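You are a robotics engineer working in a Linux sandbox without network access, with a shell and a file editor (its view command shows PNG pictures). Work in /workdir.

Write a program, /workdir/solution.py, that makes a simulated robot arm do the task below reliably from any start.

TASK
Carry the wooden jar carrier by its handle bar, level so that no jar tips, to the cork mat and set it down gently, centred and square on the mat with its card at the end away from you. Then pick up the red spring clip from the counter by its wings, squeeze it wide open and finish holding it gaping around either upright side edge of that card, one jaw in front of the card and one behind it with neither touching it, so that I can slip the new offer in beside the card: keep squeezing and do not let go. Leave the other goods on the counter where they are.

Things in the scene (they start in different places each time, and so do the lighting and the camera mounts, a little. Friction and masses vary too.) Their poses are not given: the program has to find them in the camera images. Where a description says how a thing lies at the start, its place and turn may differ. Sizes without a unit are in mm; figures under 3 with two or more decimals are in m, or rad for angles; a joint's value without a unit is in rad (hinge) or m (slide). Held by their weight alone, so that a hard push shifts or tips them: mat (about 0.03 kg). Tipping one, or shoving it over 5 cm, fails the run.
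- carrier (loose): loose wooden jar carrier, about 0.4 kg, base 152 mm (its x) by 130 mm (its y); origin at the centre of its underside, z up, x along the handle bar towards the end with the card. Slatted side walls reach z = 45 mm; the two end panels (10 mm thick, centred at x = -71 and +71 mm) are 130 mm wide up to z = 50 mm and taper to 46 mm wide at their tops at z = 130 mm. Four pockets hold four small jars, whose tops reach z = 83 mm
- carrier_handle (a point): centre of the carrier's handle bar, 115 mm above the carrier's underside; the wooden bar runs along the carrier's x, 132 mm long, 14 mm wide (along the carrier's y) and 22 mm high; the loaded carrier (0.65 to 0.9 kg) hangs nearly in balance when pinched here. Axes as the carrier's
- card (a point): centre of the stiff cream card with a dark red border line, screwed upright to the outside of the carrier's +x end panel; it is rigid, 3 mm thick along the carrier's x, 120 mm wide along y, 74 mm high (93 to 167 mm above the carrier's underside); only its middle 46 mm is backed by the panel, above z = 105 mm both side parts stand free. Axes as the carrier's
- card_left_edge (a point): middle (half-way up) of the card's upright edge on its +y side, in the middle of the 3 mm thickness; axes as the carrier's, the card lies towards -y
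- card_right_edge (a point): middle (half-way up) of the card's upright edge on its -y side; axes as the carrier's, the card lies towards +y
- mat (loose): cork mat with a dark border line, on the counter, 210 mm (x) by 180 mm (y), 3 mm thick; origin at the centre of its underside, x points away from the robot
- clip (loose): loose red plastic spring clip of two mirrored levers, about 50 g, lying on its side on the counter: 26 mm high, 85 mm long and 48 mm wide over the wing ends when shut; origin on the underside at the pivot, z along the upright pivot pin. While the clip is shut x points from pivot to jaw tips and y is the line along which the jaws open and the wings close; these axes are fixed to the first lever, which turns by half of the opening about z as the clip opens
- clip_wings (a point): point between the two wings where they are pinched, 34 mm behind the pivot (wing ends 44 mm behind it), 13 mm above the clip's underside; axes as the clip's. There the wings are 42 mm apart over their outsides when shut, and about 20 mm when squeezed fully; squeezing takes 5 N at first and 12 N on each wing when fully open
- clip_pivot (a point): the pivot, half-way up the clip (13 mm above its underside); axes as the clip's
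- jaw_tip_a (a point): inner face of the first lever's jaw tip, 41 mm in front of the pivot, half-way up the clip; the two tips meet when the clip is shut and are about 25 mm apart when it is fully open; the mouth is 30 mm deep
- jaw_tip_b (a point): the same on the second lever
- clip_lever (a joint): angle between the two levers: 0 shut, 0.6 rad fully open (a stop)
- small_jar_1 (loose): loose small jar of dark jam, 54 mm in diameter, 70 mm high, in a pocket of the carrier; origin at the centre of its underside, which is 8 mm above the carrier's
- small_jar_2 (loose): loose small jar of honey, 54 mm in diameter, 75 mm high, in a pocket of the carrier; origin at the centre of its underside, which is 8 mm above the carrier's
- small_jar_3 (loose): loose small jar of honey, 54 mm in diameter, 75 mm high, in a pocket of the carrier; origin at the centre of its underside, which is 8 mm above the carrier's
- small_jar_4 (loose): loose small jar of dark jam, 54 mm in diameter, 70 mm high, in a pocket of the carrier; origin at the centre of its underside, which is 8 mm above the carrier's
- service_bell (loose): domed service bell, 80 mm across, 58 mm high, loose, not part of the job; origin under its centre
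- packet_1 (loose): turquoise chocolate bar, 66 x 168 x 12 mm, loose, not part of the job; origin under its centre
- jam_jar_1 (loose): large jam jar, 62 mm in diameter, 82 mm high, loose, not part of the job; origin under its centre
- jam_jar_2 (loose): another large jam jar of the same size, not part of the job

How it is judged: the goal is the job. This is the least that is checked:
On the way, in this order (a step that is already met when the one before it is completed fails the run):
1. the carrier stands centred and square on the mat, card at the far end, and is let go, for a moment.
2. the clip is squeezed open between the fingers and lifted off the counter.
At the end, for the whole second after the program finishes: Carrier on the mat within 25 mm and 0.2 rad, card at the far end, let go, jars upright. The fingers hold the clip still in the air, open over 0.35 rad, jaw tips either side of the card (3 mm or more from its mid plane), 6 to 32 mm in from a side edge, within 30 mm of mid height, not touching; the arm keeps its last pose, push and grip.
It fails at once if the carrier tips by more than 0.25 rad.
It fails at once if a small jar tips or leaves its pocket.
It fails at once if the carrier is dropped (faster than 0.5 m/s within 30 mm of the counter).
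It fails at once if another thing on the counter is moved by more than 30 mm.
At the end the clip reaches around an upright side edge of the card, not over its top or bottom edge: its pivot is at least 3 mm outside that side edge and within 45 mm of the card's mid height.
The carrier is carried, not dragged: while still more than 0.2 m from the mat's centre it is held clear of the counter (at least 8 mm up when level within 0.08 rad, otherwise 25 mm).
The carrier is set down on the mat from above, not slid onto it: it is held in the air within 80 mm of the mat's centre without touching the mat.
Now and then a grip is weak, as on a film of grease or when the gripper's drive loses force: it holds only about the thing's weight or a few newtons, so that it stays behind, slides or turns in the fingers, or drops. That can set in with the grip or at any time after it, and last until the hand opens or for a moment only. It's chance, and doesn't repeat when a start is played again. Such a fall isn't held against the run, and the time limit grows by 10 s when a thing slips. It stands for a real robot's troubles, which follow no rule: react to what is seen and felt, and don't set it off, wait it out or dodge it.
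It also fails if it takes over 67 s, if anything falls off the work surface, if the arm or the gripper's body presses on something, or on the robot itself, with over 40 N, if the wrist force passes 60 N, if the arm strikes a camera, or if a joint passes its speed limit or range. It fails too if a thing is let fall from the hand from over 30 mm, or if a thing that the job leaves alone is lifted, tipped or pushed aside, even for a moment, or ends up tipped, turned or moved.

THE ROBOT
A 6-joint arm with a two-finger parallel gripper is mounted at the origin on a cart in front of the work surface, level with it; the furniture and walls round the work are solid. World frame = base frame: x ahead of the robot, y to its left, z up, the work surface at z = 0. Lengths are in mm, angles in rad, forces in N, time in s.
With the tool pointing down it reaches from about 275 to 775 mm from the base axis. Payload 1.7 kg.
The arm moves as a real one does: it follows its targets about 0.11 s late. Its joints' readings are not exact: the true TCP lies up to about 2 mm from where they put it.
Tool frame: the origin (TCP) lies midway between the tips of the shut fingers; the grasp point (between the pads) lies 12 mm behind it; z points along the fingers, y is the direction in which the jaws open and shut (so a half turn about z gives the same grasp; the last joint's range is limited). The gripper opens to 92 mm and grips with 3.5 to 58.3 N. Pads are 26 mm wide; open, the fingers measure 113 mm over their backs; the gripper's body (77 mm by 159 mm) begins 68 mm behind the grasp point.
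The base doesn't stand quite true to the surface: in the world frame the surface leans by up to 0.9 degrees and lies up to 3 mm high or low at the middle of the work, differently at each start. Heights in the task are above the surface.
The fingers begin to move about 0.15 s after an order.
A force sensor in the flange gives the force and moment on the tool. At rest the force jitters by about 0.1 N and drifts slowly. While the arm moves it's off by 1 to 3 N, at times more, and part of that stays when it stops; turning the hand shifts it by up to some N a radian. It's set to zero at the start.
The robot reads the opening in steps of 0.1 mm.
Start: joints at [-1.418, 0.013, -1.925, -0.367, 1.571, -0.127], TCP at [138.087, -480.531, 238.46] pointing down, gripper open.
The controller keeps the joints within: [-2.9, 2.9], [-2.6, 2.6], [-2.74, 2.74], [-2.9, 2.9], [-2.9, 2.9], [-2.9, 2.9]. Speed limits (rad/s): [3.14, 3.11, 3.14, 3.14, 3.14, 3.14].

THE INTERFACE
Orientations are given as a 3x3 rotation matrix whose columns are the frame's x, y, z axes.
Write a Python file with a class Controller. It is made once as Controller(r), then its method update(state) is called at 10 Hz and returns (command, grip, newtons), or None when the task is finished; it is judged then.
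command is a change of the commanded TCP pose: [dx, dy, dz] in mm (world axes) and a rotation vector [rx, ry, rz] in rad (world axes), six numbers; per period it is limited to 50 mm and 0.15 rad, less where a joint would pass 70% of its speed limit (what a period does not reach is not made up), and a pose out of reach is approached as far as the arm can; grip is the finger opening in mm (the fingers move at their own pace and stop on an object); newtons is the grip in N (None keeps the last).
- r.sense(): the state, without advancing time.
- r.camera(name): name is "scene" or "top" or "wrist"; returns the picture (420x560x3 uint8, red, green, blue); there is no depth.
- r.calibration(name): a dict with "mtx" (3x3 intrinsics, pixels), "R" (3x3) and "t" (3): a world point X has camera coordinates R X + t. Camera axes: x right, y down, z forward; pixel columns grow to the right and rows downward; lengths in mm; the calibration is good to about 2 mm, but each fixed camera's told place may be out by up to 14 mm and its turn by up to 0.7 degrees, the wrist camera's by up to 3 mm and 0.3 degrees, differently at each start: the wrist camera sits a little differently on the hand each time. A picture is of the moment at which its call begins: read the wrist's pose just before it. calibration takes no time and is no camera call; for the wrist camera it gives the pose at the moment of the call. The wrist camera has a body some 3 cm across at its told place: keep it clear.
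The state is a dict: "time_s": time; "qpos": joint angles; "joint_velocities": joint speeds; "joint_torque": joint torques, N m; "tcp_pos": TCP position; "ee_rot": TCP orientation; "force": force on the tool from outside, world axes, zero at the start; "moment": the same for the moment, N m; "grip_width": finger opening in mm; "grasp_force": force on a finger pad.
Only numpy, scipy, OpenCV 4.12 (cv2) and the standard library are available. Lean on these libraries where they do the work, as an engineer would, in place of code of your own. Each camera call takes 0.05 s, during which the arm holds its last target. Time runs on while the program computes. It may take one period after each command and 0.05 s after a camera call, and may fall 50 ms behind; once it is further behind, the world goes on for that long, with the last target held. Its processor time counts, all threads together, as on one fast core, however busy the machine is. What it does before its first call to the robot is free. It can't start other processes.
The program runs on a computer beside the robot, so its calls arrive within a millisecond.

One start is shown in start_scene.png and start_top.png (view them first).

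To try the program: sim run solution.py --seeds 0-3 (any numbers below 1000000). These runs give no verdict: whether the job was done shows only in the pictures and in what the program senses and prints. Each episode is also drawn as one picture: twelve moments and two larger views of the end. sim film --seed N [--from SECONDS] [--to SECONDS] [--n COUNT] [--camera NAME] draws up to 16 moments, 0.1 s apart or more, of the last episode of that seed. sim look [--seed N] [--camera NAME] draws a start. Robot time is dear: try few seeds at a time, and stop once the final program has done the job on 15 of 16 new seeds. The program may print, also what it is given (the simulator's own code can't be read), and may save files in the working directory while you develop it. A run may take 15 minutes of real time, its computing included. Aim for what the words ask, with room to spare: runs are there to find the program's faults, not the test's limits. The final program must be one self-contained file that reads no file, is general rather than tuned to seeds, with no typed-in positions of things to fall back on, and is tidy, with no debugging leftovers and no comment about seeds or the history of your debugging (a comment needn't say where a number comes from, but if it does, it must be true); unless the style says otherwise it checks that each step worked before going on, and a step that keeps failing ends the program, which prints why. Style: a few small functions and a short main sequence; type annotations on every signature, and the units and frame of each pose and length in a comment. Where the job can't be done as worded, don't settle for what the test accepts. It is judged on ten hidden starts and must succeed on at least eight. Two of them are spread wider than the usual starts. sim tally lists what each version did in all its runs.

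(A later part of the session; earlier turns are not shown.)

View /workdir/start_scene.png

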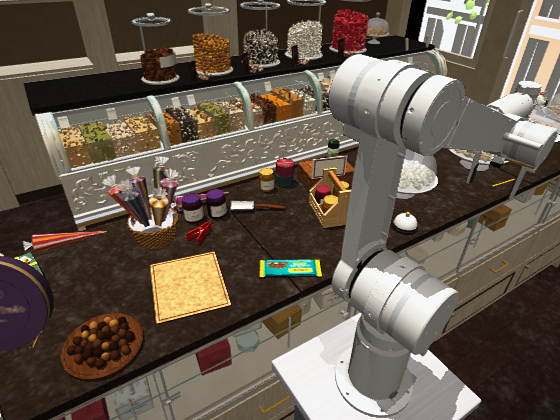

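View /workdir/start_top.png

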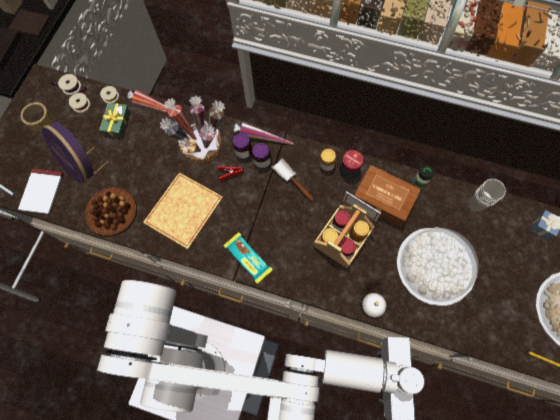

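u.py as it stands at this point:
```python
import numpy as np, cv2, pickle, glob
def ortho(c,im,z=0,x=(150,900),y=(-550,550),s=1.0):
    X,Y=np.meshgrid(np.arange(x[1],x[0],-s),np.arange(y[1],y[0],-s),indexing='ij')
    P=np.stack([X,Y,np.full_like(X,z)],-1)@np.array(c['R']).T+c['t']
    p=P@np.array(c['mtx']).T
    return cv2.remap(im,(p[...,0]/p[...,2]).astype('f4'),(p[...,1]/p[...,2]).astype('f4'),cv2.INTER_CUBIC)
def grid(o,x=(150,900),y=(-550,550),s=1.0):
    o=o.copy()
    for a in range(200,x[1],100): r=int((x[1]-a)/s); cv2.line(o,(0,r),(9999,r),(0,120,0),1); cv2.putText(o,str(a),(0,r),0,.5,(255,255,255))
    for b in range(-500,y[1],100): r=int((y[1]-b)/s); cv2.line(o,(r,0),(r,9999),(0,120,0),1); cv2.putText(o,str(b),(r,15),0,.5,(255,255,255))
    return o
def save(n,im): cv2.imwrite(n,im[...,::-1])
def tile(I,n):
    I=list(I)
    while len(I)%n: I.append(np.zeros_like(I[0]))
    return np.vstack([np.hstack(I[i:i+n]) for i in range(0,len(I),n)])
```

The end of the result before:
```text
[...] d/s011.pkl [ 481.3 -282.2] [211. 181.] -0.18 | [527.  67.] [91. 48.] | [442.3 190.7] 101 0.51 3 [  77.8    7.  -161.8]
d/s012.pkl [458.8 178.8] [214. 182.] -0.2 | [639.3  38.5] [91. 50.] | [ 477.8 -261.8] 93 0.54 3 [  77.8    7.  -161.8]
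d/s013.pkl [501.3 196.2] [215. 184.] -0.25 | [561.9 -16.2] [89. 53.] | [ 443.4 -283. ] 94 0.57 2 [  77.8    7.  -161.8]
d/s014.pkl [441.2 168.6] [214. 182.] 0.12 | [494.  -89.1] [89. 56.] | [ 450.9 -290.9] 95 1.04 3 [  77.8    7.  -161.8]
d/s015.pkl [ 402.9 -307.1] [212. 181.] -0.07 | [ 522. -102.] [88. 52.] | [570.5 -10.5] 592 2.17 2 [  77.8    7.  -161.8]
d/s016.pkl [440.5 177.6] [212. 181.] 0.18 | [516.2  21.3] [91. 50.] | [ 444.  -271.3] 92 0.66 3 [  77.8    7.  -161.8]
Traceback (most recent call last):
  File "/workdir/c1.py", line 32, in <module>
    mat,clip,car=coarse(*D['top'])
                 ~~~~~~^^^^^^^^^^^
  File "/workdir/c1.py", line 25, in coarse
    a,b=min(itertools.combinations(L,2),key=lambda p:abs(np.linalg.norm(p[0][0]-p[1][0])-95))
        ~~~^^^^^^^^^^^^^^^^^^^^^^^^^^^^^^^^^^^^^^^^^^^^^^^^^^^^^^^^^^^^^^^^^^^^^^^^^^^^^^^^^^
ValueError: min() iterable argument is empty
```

```bash
cd /workdir; cat > p1.py <<'E'
import sys; sys.path.insert(0,'/workdir')
import numpy as np, cv2, pickle, hashlib
from scipy.spatial.transform import Rotation as Ro
E
sed -n '/^def ortho/,/^def grid/p' u.py | head -n -1 >> p1.py; sed -n '2,/^if __name__/p' c1.py | head -n -1 >> p1.py; cat >> p1.py <<'E'
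np.set_printoptions(precision=2,suppress=True)
def down(y): return np.array([[np.cos(y),np.sin(y),0],[np.sin(y),-np.cos(y),0],[0,0,-1]])
class Controller:
    def __init__(s,r):
        s.r=r; s.st=r.sense(); s.p=s.st['tcp_pos'].copy(); s.R=s.st['ee_rot'].copy(); s.y=np.arctan2(s.R[1,0],s.R[0,0])
        s.g=92;s.f=20;s.gen=s.main(); s.D=[]; s.log=[]
    def update(s,st):
        s.st=st; s.log.append((st,s.p.copy(),s.y))
        return next(s.gen,None)
    def step(s,p,y):
        R=down(y); c=np.r_[p-s.p,Ro.from_matrix(R@s.R.T).as_rotvec()]; s.p,s.R,s.y=p,R,y
        return c,s.g,s.f
    def move(s,p,y,v=300,wait=3):
        p=np.array(p,float);p0,y0=s.p,s.y
        n=int(np.ceil(max(np.linalg.norm(p-p0)/v*15,abs(y-y0)*1.5/.12,3)))
        for i in range(1,n+1):
            u=i/n;u=u*u*(3-2*u); yield s.step(p0+(p-p0)*u,y0+(y-y0)*u)
        for i in range(wait): yield s.step(p,y)
        if wait: print(round(s.st['time_s'],1),p,s.st['tcp_pos']-p,s.st['force'],s.st['grip_width'],s.st['grasp_force'],s.st['qpos'])
    def snap(s,n):
        st=s.r.sense();c=s.r.calibration('wrist');s.D.append((n,st,c,s.r.camera('wrist')))
    def main(s):
        c=s.r.calibration('top');im=s.r.camera('top');h=hashlib.md5(c['t'].tobytes()).hexdigest()[:6]
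        mat,clip,car=coarse(c,im)
        yield from s.move([300,-400,280],-.6,wait=0)
        for n,p in sorted([('mat',mat[0]-[40,0]),('clip',clip[0]-[50,0]),('car',car[0]-[20,0])],key=lambda a:a[1][1]):
            yield from s.move([*p,260],0); s.snap(n)
            if n=='car':
                yield from s.move([*car[0],170],0); s.snap(n+'2')
                yield from s.move([*p,260],0,wait=0)
            if n=='clip':
                yield from s.move([*p,100],0); s.snap(n+'2')
                yield from s.move([*p,260],0,wait=0)
        s.g=0
        yield from s.move(s.p,0,wait=10); s.snap('shut')
        pickle.dump((s.D,s.log),open(f'/workdir/d/surv_{h}.pkl','wb'))
E
sim run p1.py --seeds 1-2; python3 -c "
from u import *
I=[]
for f in glob.glob('d/surv*'): I+=[d[3] for d in pickle.load(open(f,'rb'))[0]]
save('m.png',tile(I,3))"
```

View /workdir/m.png

```text
seed 1: ran (11.85 s)
  peaks (forces smoothed over 0.04 s; joint_speed as a share of its limit): {'wrist_N': 1.33, 'joint_speed': 0.32}
  printed:
    2.1 [ 413.67 -328.74  260.  ] [-0.47 -0.18  0.15] [ 1.2   5.31 -0.09] 91.908 0.0 [-0.79  0.08 -1.78 -0.29  1.57 -0.79]
    3.0 [ 433.67 -328.74  170.  ] [ 0.22 -0.77  0.27] [0.75 5.31 0.31] 91.908 0.0 [-0.77  0.25 -1.9  -0.58  1.57 -0.77]
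    5.2 [511.1 -89.3 260. ] [-0.32 -0.31  0.5 ] [1.4  4.8  0.38] 91.908 0.0 [-0.3   0.05 -1.82 -0.29  1.57 -0.3 ]
    6.3 [511.1 -89.3 100. ] [ 0.2  -0.55  0.04] [ 1.09  5.34 -0.03] 91.908 0.0 [-0.3   0.34 -2.07 -0.84  1.57 -0.3 ]
    9.2 [413.87 224.25 260.  ] [-0.4  -0.48  0.37] [1.73 4.8  0.05] 91.908 0.0 [ 0.36 -0.11 -1.97 -0.29  1.57  0.36]
    10.5 [413.87 224.25 260.  ] [ 0.06 -0.28  0.51] [1.28 4.88 0.12] 0.444 0.0 [ 0.36 -0.11 -1.97 -0.29  1.57  0.36]
seed 2: ran (11.75 s)
  peaks (forces smoothed over 0.04 s; joint_speed as a share of its limit): {'wrist_N': 1.3, 'joint_speed': 0.31}
  printed:
    2.4 [ 477.96 -318.12  260.  ] [-0.49 -0.21 -0.07] [-0.87  1.74  0.22] 91.908 0.0 [-0.7   0.22 -1.62 -0.27  1.57 -0.7 ]
    4.5 [533.6   35.13 260.  ] [-0.09 -0.18  0.71] [0.38 1.84 0.49] 91.908 0.0 [-0.05  0.1  -1.76 -0.29  1.57 -0.05]
    5.7 [533.6   35.13 100.  ] [ 0.23 -0.3   0.02] [-0.51  1.9  -0.07] 91.908 0.0 [-0.05  0.38 -2.01 -0.82  1.57 -0.05]
    7.7 [492.55 193.65 260.  ] [-0.31 -0.26  0.51] [-0.42  1.5  -0.21] 91.908 0.0 [ 0.25  0.08 -1.78 -0.29  1.57  0.25]
    8.6 [512.55 193.65 170.  ] [-0.22  0.82 -0.36] [-0.13  1.57 -0.21] 91.908 0.0 [ 0.25  0.26 -1.88 -0.57  1.57  0.25]
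    10.4 [492.55 193.65 260.  ] [ 0.   -0.25  0.48] [-0.5   1.46 -0.02] 0.444 0.0 [ 0.25  0.08 -1.78 -0.29  1.57  0.25]
seed 1 drawn, picture: /workdir/pics/film_23_1.png
seed 2 drawn, picture: /workdir/pics/film_23_2.png
2 run
```

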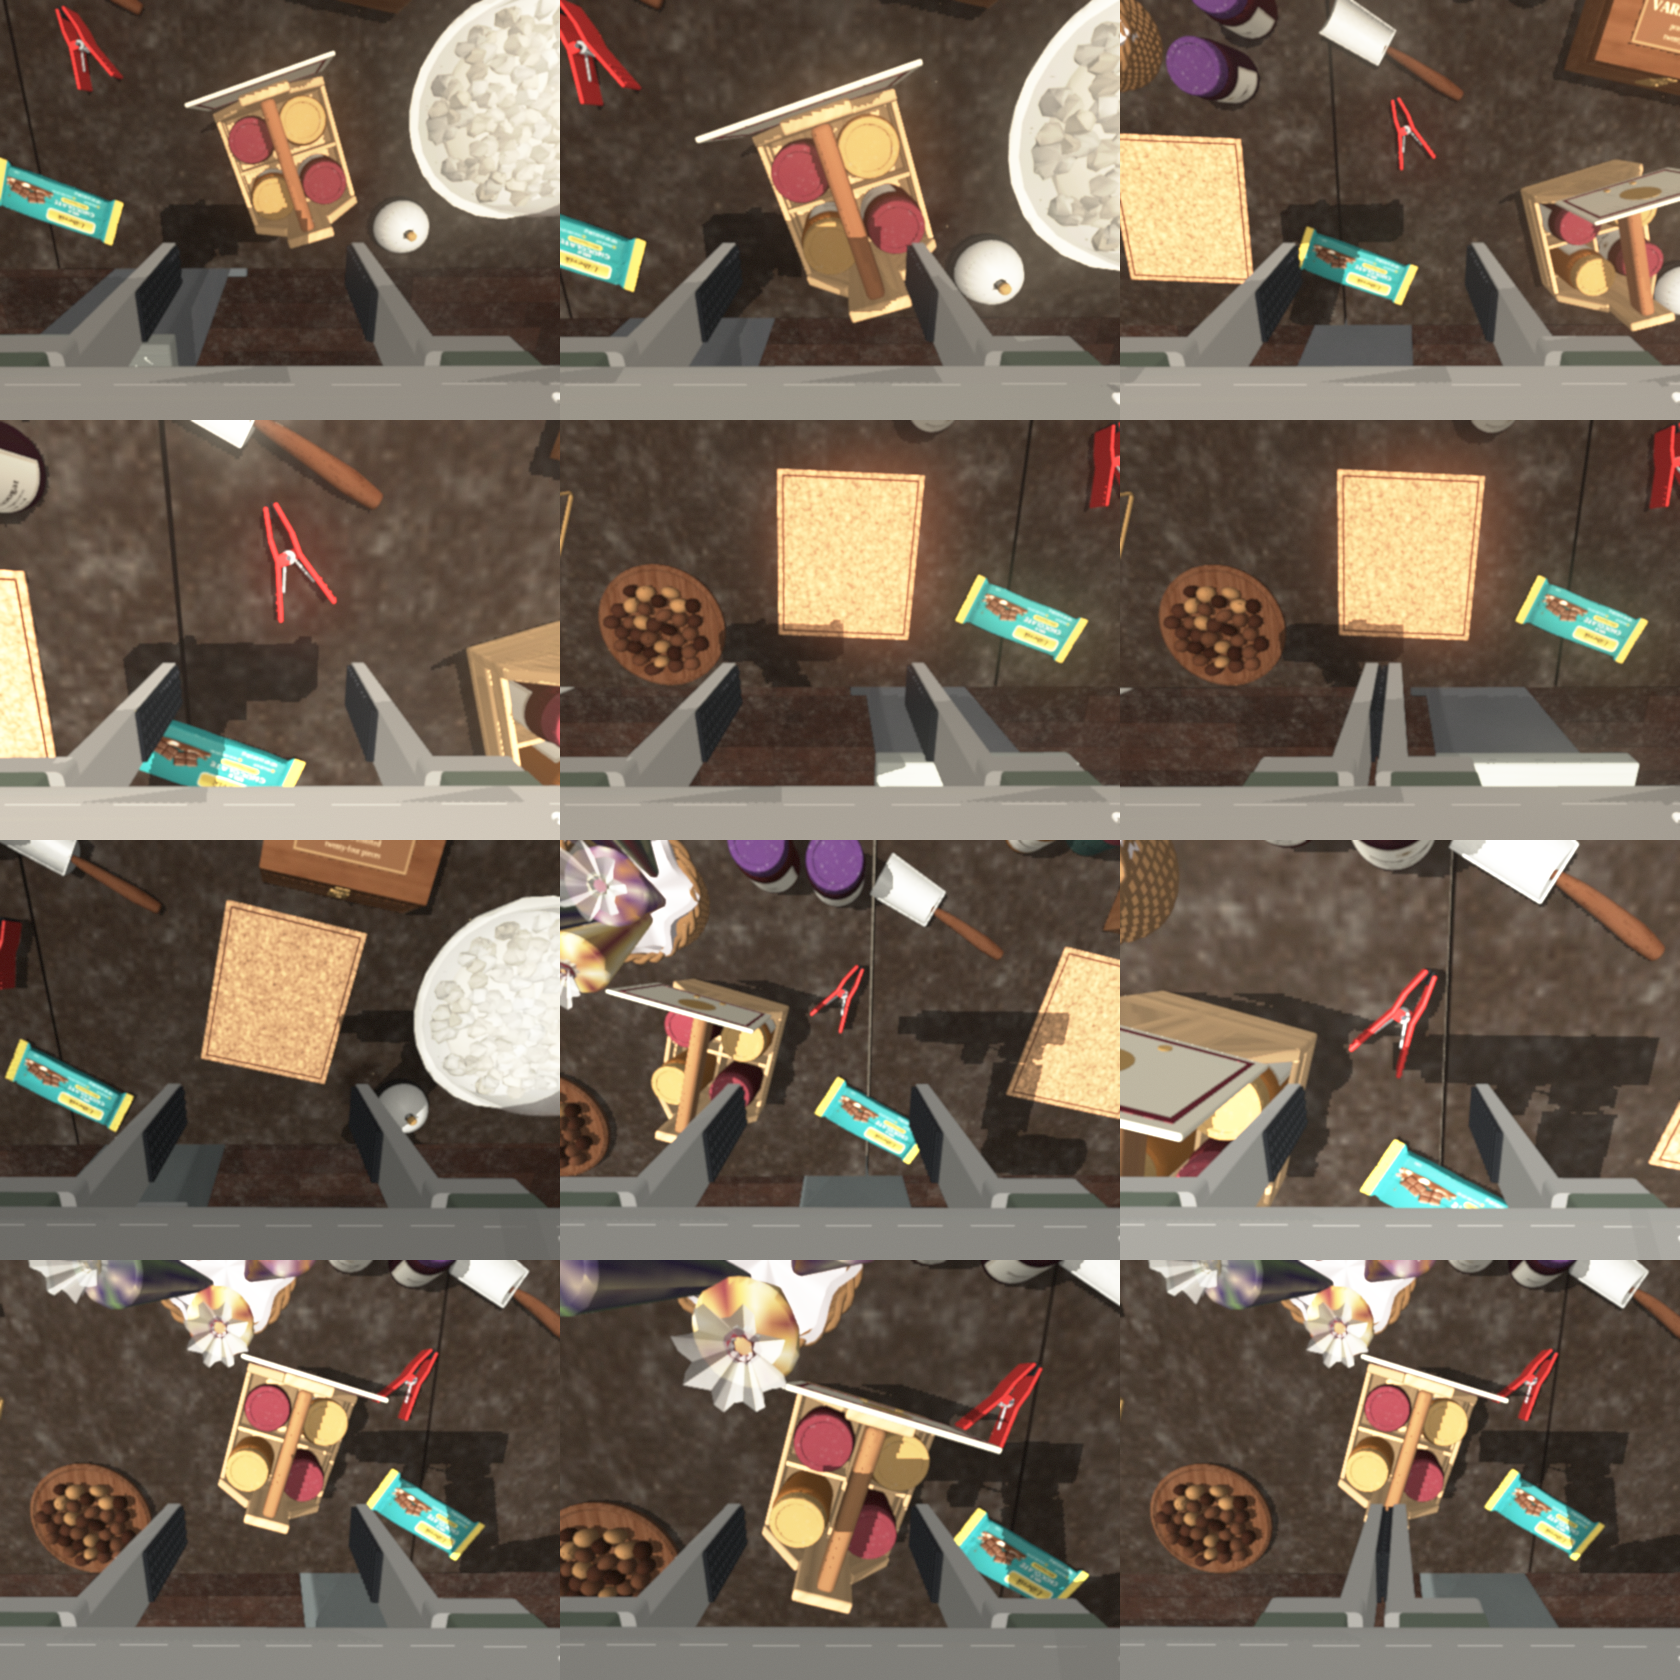

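```bash
cd /workdir; cat > c2.py <<'E'
from u import *
def loc(c,im,p,yaw,z,h=60,s=.25):
    a=np.arange(h,-h,-s);X,Y=np.meshgrid(a,a,indexing='ij')
    P=np.stack([p[0]+X*np.cos(yaw)-Y*np.sin(yaw),p[1]+X*np.sin(yaw)+Y*np.cos(yaw),np.full_like(X,z)],-1)@c['R'].T+c['t']
    q=P@c['mtx'].T
    o=cv2.remap(im,(q[...,0]/q[...,2]).astype('f4'),(q[...,1]/q[...,2]).astype('f4'),cv2.INTER_CUBIC)
    st=10 if h<70 else 20
    for v in range(-h,h,st):
        r=int((h-v)/s); o[r:r+1,::4]=(0,255,0) if v else (0,255,255); o[::4,r:r+1]=(0,255,0) if v else (0,255,255)
    return o
def back(c,uv,z):
    d=c['R'].T@np.linalg.solve(c['mtx'],[*uv,1]);o=-c['R'].T@c['t'];return o+d*(z-o[2])/d[2]
if __name__=='__main__':
  F=[{d[0]:d for d in pickle.load(open(f,'rb'))[0]} for f in glob.glob('d/surv*')]
  I=[]
  for D,pv,tp,e1,e2 in((F[0],(289,137),(270,84),(137,139),(361,62)),(F[1],(283,175),(312,133),(223,125),(441,189))):
    _,_,c,im=D['clip2'];p=back(c,pv,26);t=back(c,tp,26)-p;I.append(loc(c,im,p,np.arctan2(t[1],t[0]),26,s=.2))
    _,_,c,im=D['car2'];a=back(c,e1,167);b=back(c,e2,167);d=a-b;print(np.linalg.norm(d));y=np.arctan2(-d[0],d[1]);p=(a+b)/2-77.5*np.array([np.cos(y),np.sin(y),0])
    I.append(loc(c,im,p,y,80,100,1/3));I.append(loc(c,im,p,y,128,100,1/3))
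  save('m.png',tile([i[:600,:600] for i in I],3))
E
python3 c2.py
```

View /workdir/m.png

```text
118.47723429006982
119.8014651672351
```

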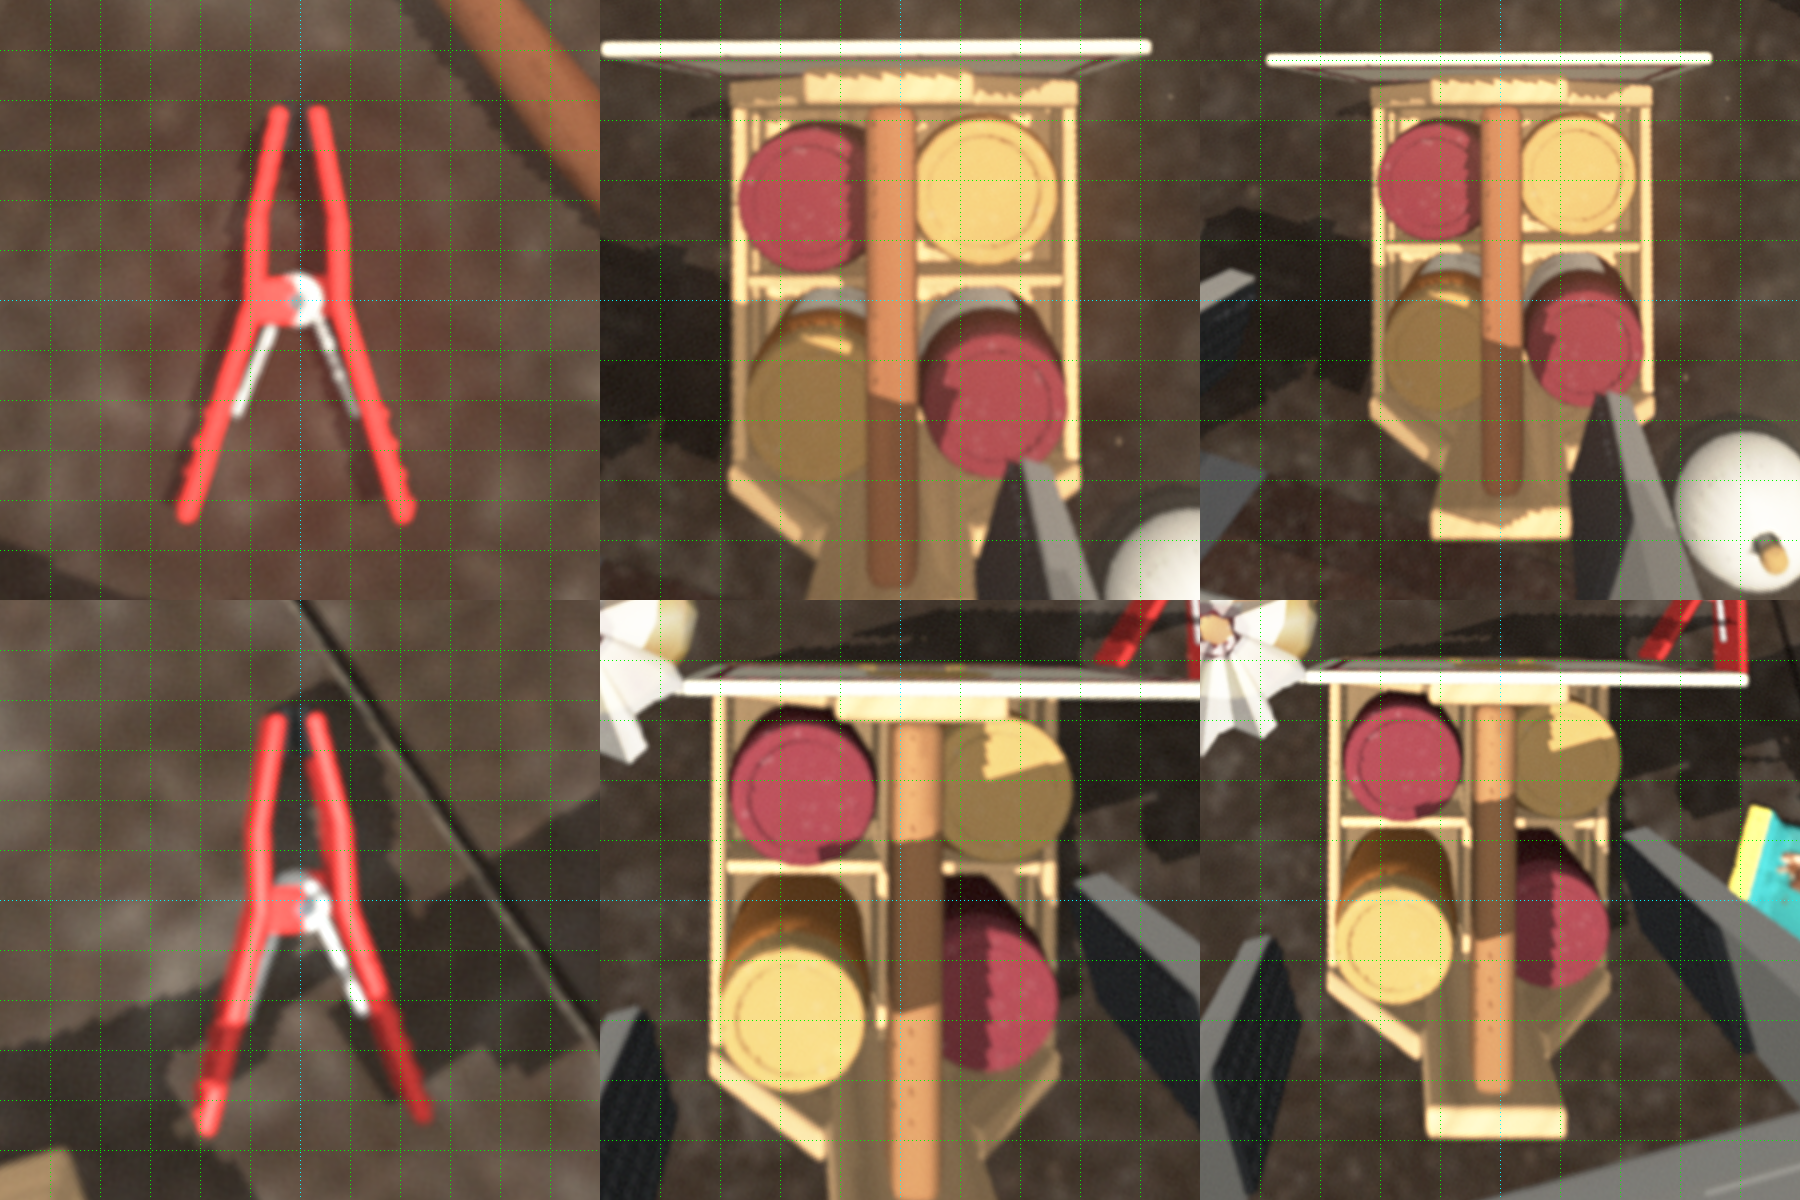

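```bash
cd /workdir; cat > vis.py <<'E'
"""Set the jar carrier on the cork mat, then hold the spring clip open around its card.

Lengths are in mm, angles in rad, forces in N and times in s. A pose is [x, y, z, yaw], in the
world frame unless a comment says otherwise: a thing's origin and the heading of its x axis, or
the TCP and the heading of the tool's x axis (the camera's side) with the fingers pointing down.
"""
from typing import Any, Callable, Generator, NamedTuple, Optional, Sequence

import cv2
import numpy as np
from scipy.optimize import minimize
from scipy.spatial.transform import Rotation

Pose = np.ndarray
Order = tuple[np.ndarray, float, float]  # TCP change (world), finger opening, grip force
Steps = Generator[Order, None, Any]  # an action that gives one order per control period


class Fault(Exception):
    """A step did not work; the message says why."""


# ---------------------------------------------------------------- geometry and models

class Face(NamedTuple):
    """A level face of a thing, in the thing's own frame."""
    colour: str
    z: float  # mm above the thing's underside
    outline: np.ndarray  # corners (x, y) in mm, anticlockwise


def wrap(angle: float) -> float:
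    return (angle + np.pi) % (2 * np.pi) - np.pi


def turned(xy: np.ndarray, yaw: float) -> np.ndarray:
    c, s = np.cos(yaw), np.sin(yaw)
    return xy @ np.array([[c, s], [-s, c]])


def compose(frame: Pose, local: Sequence[float]) -> Pose:
    """The pose that lies at `local` in `frame` (z stays upward)."""
    return frame + np.r_[turned(np.asarray(local[:2]), frame[3]), local[2:]]


def relative(frame: Pose, pose: Pose) -> Pose:
    """`pose` as seen from `frame` (z stays upward)."""
    gap = pose - frame
    return np.r_[turned(gap[:2], -frame[3]), gap[2], wrap(gap[3])]


def box(x0: float, x1: float, half_y: float) -> np.ndarray:
    return np.array([[x0, -half_y], [x1, -half_y], [x1, half_y], [x0, half_y]], float)


def disc(x: float, y: float, radius: float) -> np.ndarray:
    angle = np.linspace(0, 2 * np.pi, 16, endpoint=False)
    return np.c_[x + radius * np.cos(angle), y + radius * np.sin(angle)]


def clip_model(opening: float) -> list[Face]:
    """The tops of both levers, `opening` rad apart; x runs midway between the jaws."""
    lever = turned(np.array([[-44, 19.8], [0, 6.2], [15, 6.2], [39, 2.0], [39, 6.0], [15, 10.4],
                             [0, 10.4], [-44, 24.2]]), opening / 2)
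    return [Face("red", 26, lever), Face("red", 26, lever[::-1] * [1, -1])]


MAT = [Face("cork", 3, box(-105, 105, 90))]
CARD = [Face("white", 167, box(76, 79, 60))]
CARRIER = CARD + [Face("orange", 126, box(-66, 66, 7)),
                  Face("crimson", 78, disc(35, 30, 25)), Face("crimson", 78, disc(-35, -30, 25)),
                  Face("yellow", 83, disc(35, -30, 25)), Face("yellow", 83, disc(-35, 30, 25))]
JAM_JAR = [Face("purple", 82, disc(0, 0, 31))]

# Hue band (degrees), least saturation and least brightness (0 to 255) of each colour.
COLOURS = {"red": (-7, 10, 140, 50), "crimson": (-24, -3, 105, 40), "orange": (14, 30, 115, 60),
           "yellow": (38, 56, 105, 70), "cork": (20, 62, 75, 120), "purple": (-100, -55, 80, 40)}


# ---------------------------------------------------------------- vision

class View:
    """One picture with its calibration."""

    def __init__(self, calibration: dict, picture: np.ndarray) -> None:
        self.matrix = calibration["mtx"] @ np.c_[calibration["R"], calibration["t"]]
        self.rgb = picture.astype(np.float32)
        self.hsv = cv2.split(cv2.cvtColor(self.rgb, cv2.COLOR_RGB2HSV))
        self.maps: dict[str, np.ndarray] = {}

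    def likeness(self, colour: str) -> np.ndarray:
        """How much each pixel looks like the colour, from 0 to 1."""
        if colour not in self.maps:
            hue, saturation, value = self.hsv
            if colour == "white":
                margin = (self.rgb.min(axis=2) / (value + 40) - 0.66) / 0.3
            else:
                low, high, least_saturation, least_value = COLOURS[colour]
                off_hue = np.abs((hue - (low + high) / 2 + 180) % 360 - 180)
                margin = np.minimum.reduce([((high - low) / 2 - off_hue) / 6,
                                            (255 * saturation - least_saturation) / 50,
                                            (value - least_value) / 60])
            self.maps[colour] = cv2.GaussianBlur(np.clip(margin + 0.5, 0, 1), (0, 0), 0.8)
        return self.maps[colour]

    def sample(self, colour: str, points: np.ndarray) -> np.ndarray:
        """The likeness at a 2-D array of world points; 0 outside the picture."""
        pixels = points @ self.matrix[:, :3].T + self.matrix[:, 3]
        pixels = (pixels[..., :2] / pixels[..., 2:]).astype(np.float32)
        return cv2.remap(self.likeness(colour), pixels, None, cv2.INTER_LINEAR)


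def stencil(outline: np.ndarray, cell: float) -> np.ndarray:
    """A kernel, `cell` mm a pixel: the mean inside the outline less the mean just outside it."""
    half = int(np.abs(outline).max() / cell) + 4
    fine = np.zeros((4 * (2 * half + 1),) * 2, np.uint8)
    cv2.fillPoly(fine, [np.int32(np.round(4 * (outline / cell + half) + 1.5))], 1)
    inside = cv2.resize(np.float32(fine), None, fx=0.25, fy=0.25, interpolation=cv2.INTER_AREA)
    around = cv2.dilate(inside, np.ones((5, 5))) - inside
    return inside / inside.sum() - around / around.sum()


def search(view: View, model: list[Face], centre: Sequence[float], reach: Sequence[float],
           cell: float = 3.0, turns: int = 36) -> tuple[Pose, float]:
    """Best pose and its score within `reach` (x, y) of `centre` (x, y, z), at any yaw."""
    xs, ys = (centre[i] + np.arange(-reach[i] - 120, reach[i] + 120, cell) for i in (0, 1))
    x, y = np.meshgrid(xs, ys)
    beyond = (np.abs(x - centre[0]) > reach[0]) | (np.abs(y - centre[1]) > reach[1])
    plans = [view.sample(f.colour, np.dstack([x, y, np.full_like(x, centre[2] + f.z)])) for f in model]
    found = []
    for yaw in np.linspace(-np.pi, np.pi, turns, endpoint=False):
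        scores = np.mean([cv2.filter2D(plan, -1, stencil(turned(f.outline, yaw), cell))
                          for f, plan in zip(model, plans)], axis=0)
        _, score, _, (column, row) = cv2.minMaxLoc(scores, np.uint8(~beyond))
        found.append((np.array([xs[column], ys[row], centre[2], yaw]), score))
    return max(found, key=lambda candidate: candidate[1])


def edge_pairs(face: Face, gap: float) -> np.ndarray:
    """Points along the outline in the thing's frame: one row inside it, one `gap` mm outside."""
    rows = []
    for start, end in zip(face.outline, np.roll(face.outline, -1, axis=0)):
        length = np.linalg.norm(end - start)
        count = max(2, int(length / 4))
        along = start + np.outer((np.arange(count) + 0.5) / count, end - start)
        inward = turned((end - start) / length, np.pi / 2)
        rows.append([along + min(gap, 1.5) * inward, along - gap * inward])
    return np.concatenate(rows, axis=1)


def refine(view: View, model: list[Face], guess: Pose,
           free: Sequence[int] = (0, 1, 2, 3)) -> tuple[Pose, float]:
    """Adjust the `free` entries of the pose for the most contrast (0 to 1) across the edges."""
    axes = np.diag([1.0, 1.0, 2.0, 0.015])[list(free)]
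    pose, contrast = guess, 0.0
    for gap in (3.0, 1.0):
        pairs = [edge_pairs(face, gap) for face in model]

        def cost(change: np.ndarray) -> float:
            x, y, z, yaw = pose + change @ axes
            steps = []
            for face, xy in zip(model, pairs):
                heights = np.full(xy.shape[:2], z + face.z)
                inside, outside = view.sample(face.colour, np.dstack([turned(xy, yaw) + [x, y], heights]))
                steps.append(inside - outside)
            return -float(np.concatenate(steps).mean())

        simplex = gap * np.vstack([np.zeros(len(axes)), np.eye(len(axes))])
        best = minimize(cost, simplex[0], method="Nelder-Mead",
                        options={"initial_simplex": simplex, "xatol": 0.1, "fatol": 1.0, "maxfev": 150})
        pose, contrast = pose + best.x @ axes, -best.fun
    return pose, contrast
E
cat > t1.py <<'E'
from u import *; from vis import *; import time
cv2.setNumThreads(1)
np.set_printoptions(precision=2,suppress=True,linewidth=200)
def draw(im,v,model,p,k=1,col=(0,255,0)):
    for f in model:
        P=np.c_[turned(f.outline,p[3])+p[:2],np.full(len(f.outline),p[2]+f.z),np.ones(len(f.outline))]@v.matrix.T
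        cv2.polylines(im,[np.int32(((P[:,:2]/P[:,2:]+.5)*k-.5)*16)],True,col,1,cv2.LINE_AA,4)
if __name__=='__main__':
  I=[]
  for f in sorted(glob.glob('d/s0*')):
    D=pickle.load(open(f,'rb'));t=time.process_time();v=View(*D['top']);im=cv2.resize(D['top'][1],None,fx=1.5,fy=1.5);o=[]
    for m,cell,n in((MAT,6,36),(CARRIER,5,24),(clip_model(0),3,24),(JAM_JAR,5,1)):
        p,s=search(v,m,(500,0,0),(230,480),cell,n);draw(im,v,m,p,1.5);o+=[p,round(s,2)]
    print(f,*o,round(time.process_time()-t,2));I.append(im[180:480,180:650])
  save('m.png',tile(I,4))
  I=[]
  for f in glob.glob('d/surv*'):
    for n,st,c,im in pickle.load(open(f,'rb'))[0]:
        if n=='shut':continue
        m=dict(mat=MAT,car=CARRIER,cli=clip_model(0))[n[:3]];t=time.process_time();v=View(c,im)
        p,s=search(v,m,(*(st['tcp_pos'][:2]+[30,0]),0),(60,60),3);t1=time.process_time();q,k=refine(v,m,p)
        print(n,p,round(s,2),q,round(k,2),round(t1-t,2),round(time.process_time()-t1,2));im=im.copy();draw(im,v,m,q);I.append(im)
  save('m2.png',tile(I,3))
E
OMP_NUM_THREADS=1 python3 t1.py
```

View /workdir/m.png

View /workdir/m2.png

```text
d/s000.pkl [ 462.   -294.      0.     -2.97] 0.8 [460.   235.     0.    -0.26] 0.39 [492.   -72.     0.    -2.36] 0.37 [715.    30.     0.    -3.14] 0.78 0.64
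d/s001.pkl [456.   222.     0.    -3.14] 0.79 [ 435.   -325.      0.      0.26] 0.41 [567.   -87.     0.     0.26] 0.35 [625.   125.     0.    -3.14] 0.77 0.63
d/s002.pkl [ 516.   -318.      0.     -0.17] 0.81 [510.   190.     0.    -0.26] 0.39 [585.    30.     0.    -0.52] 0.33 [720.    40.     0.    -3.14] 0.79 0.6
d/s003.pkl [414.   198.     0.    -0.17] 0.85 [ 515. -270.    0.    0.] 0.45 [627.    12.     0.     1.31] 0.31 [700.    25.     0.    -3.14] 0.78 0.61
d/s004.pkl [ 474.   -300.      0.     -0.17] 0.87 [500.   175.     0.    -0.26] 0.41 [495.   -72.     0.    -1.57] 0.3 [690.    35.     0.    -3.14] 0.77 0.63
d/s005.pkl [498.   246.     0.    -0.17] 0.8 [ 455.   -290.      0.     -0.26] 0.49 [561.  45.   0.   0.] 0.37 [595.   -90.     0.    -3.14] 0.77 0.63
d/s006.pkl [ 486.   -306.      0.     -3.14] 0.77 [460. 205.   0.   0.] 0.38 [555.   -21.     0.    -2.88] 0.34 [620.    85.     0.    -3.14] 0.78 0.62
d/s007.pkl [450.   240.     0.    -2.97] 0.81 [ 445.   -315.      0.     -0.26] 0.5 [543.    48.     0.    -0.52] 0.33 [725.    35.     0.    -3.14] 0.79 0.62
d/s008.pkl [ 498. -252.    0.    0.] 0.77 [445.   200.     0.     0.26] 0.35 [483.     0.     0.     1.57] 0.31 [590.   -40.     0.    -3.14] 0.77 0.61
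d/s009.pkl [480.   264.     0.    -2.97] 0.84 [ 435.   -235.      0.      0.26] 0.55 [603.     9.     0.     2.36] 0.26 [720.    40.     0.    -3.14] 0.77 0.63
d/s010.pkl [ 444.   -282.      0.     -2.97] 0.87 [470.   135.     0.    -0.26] 0.31 [519.   -93.     0.    -2.09] 0.39 [685.    70.     0.    -3.14] 0.78 0.62
d/s011.pkl [ 480.   -282.      0.     -0.17] 0.87 [440.   185.     0.    -0.26] 0.36 [525.    57.     0.    -2.09] 0.29 [575.     5.     0.    -3.14] 0.78 0.63
d/s012.pkl [456.   180.     0.    -0.17] 0.83 [ 480.   -260.      0.     -0.26] 0.55 [633.    48.     0.     1.31] 0.27 [705.    45.     0.    -3.14] 0.78 0.62
d/s013.pkl [504.   198.     0.    -0.17] 0.75 [ 445.   -280.      0.     -0.26] 0.47 [564.   -15.     0.     1.05] 0.3 [680.    60.     0.    -3.14] 0.77 0.62
d/s014.pkl [444.   168.     0.    -2.97] 0.81 [ 450.   -290.      0.      0.26] 0.43 [483.   -81.     0.     1.83] 0.29 [695.    55.     0.    -3.14] 0.77 0.62
d/s015.pkl [ 402.   -306.      0.     -3.14] 0.79 [445.   250.     0.    -0.26] 0.34 [ 522.   -102.      0.      1.05] 0.38 [695.   110.     0.    -3.14] 0.78 0.62
d/s016.pkl [438.   180.     0.    -2.97] 0.85 [ 445. -270.    0.    0.] 0.49 [507.    27.     0.    -3.14] 0.32 [705.    20.     0.    -3.14] 0.77 0.62
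d/s017.pkl [ 408.   -324.      0.     -3.14] 0.81 [470. 165.   0.   0.] 0.25 [564.    33.     0.    -3.14] 0.31 [690.    40.     0.    -3.14] 0.73 0.64
d/s018.pkl [468.   252.     0.    -3.14] 0.84 [ 515.   -320.      0.     -0.26] 0.45 [498.    93.     0.     1.57] 0.28 [620.    35.     0.    -3.14] 0.77 0.63
d/s019.pkl [468.   276.     0.    -3.14] 0.81 [ 460.   -315.      0.     -0.26] 0.45 [561.    18.     0.     1.05] 0.31 [680.    65.     0.    -3.14] 0.77 0.64
car [ 446.2  -343.92    0.      0.35] 0.3 [ 444.6  -342.64    2.46    0.32] 0.32 0.27 0.02
car2 [ 445.88 -344.51    0.      0.35] 0.33 [ 445.51 -342.82   -0.27    0.32] 0.42 0.27 0.02
clip [ 576.78 -101.61    0.      0.35] 0.68 [ 574.22 -101.9    10.38    0.34] 0.41 0.08 0.01
clip2 [ 574.3  -101.85    0.      0.35] 0.66 [ 574.83 -102.05    4.28    0.35] 0.56 0.07 0.01
mat [440.46 199.77   0.    -1.57] 0.46 [444.2  198.07  -5.1   -1.62] 0.21 0.06 0.01
mat [ 501.47 -321.33    0.     -0.17] 0.81 [ 501.99 -322.45    0.32   -0.22] 0.56 0.06 0.01
clip [566.51  25.94   0.    -0.52] 0.64 [569.    25.46  14.92  -0.56] 0.39 0.07 0.01
clip2 [569.83  25.83   0.    -0.52] 0.5 [567.73  26.83 -24.14  -0.55] 0.38 0.07 0.01
car [495.24 181.39   0.    -0.35] 0.37 [495.46 182.07  -3.15  -0.28] 0.36 0.26 0.02
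car2 [494.33 182.47   0.    -0.35] 0.41 [495.06 182.6   -2.14  -0.28] 0.38 0.26 0.02
```

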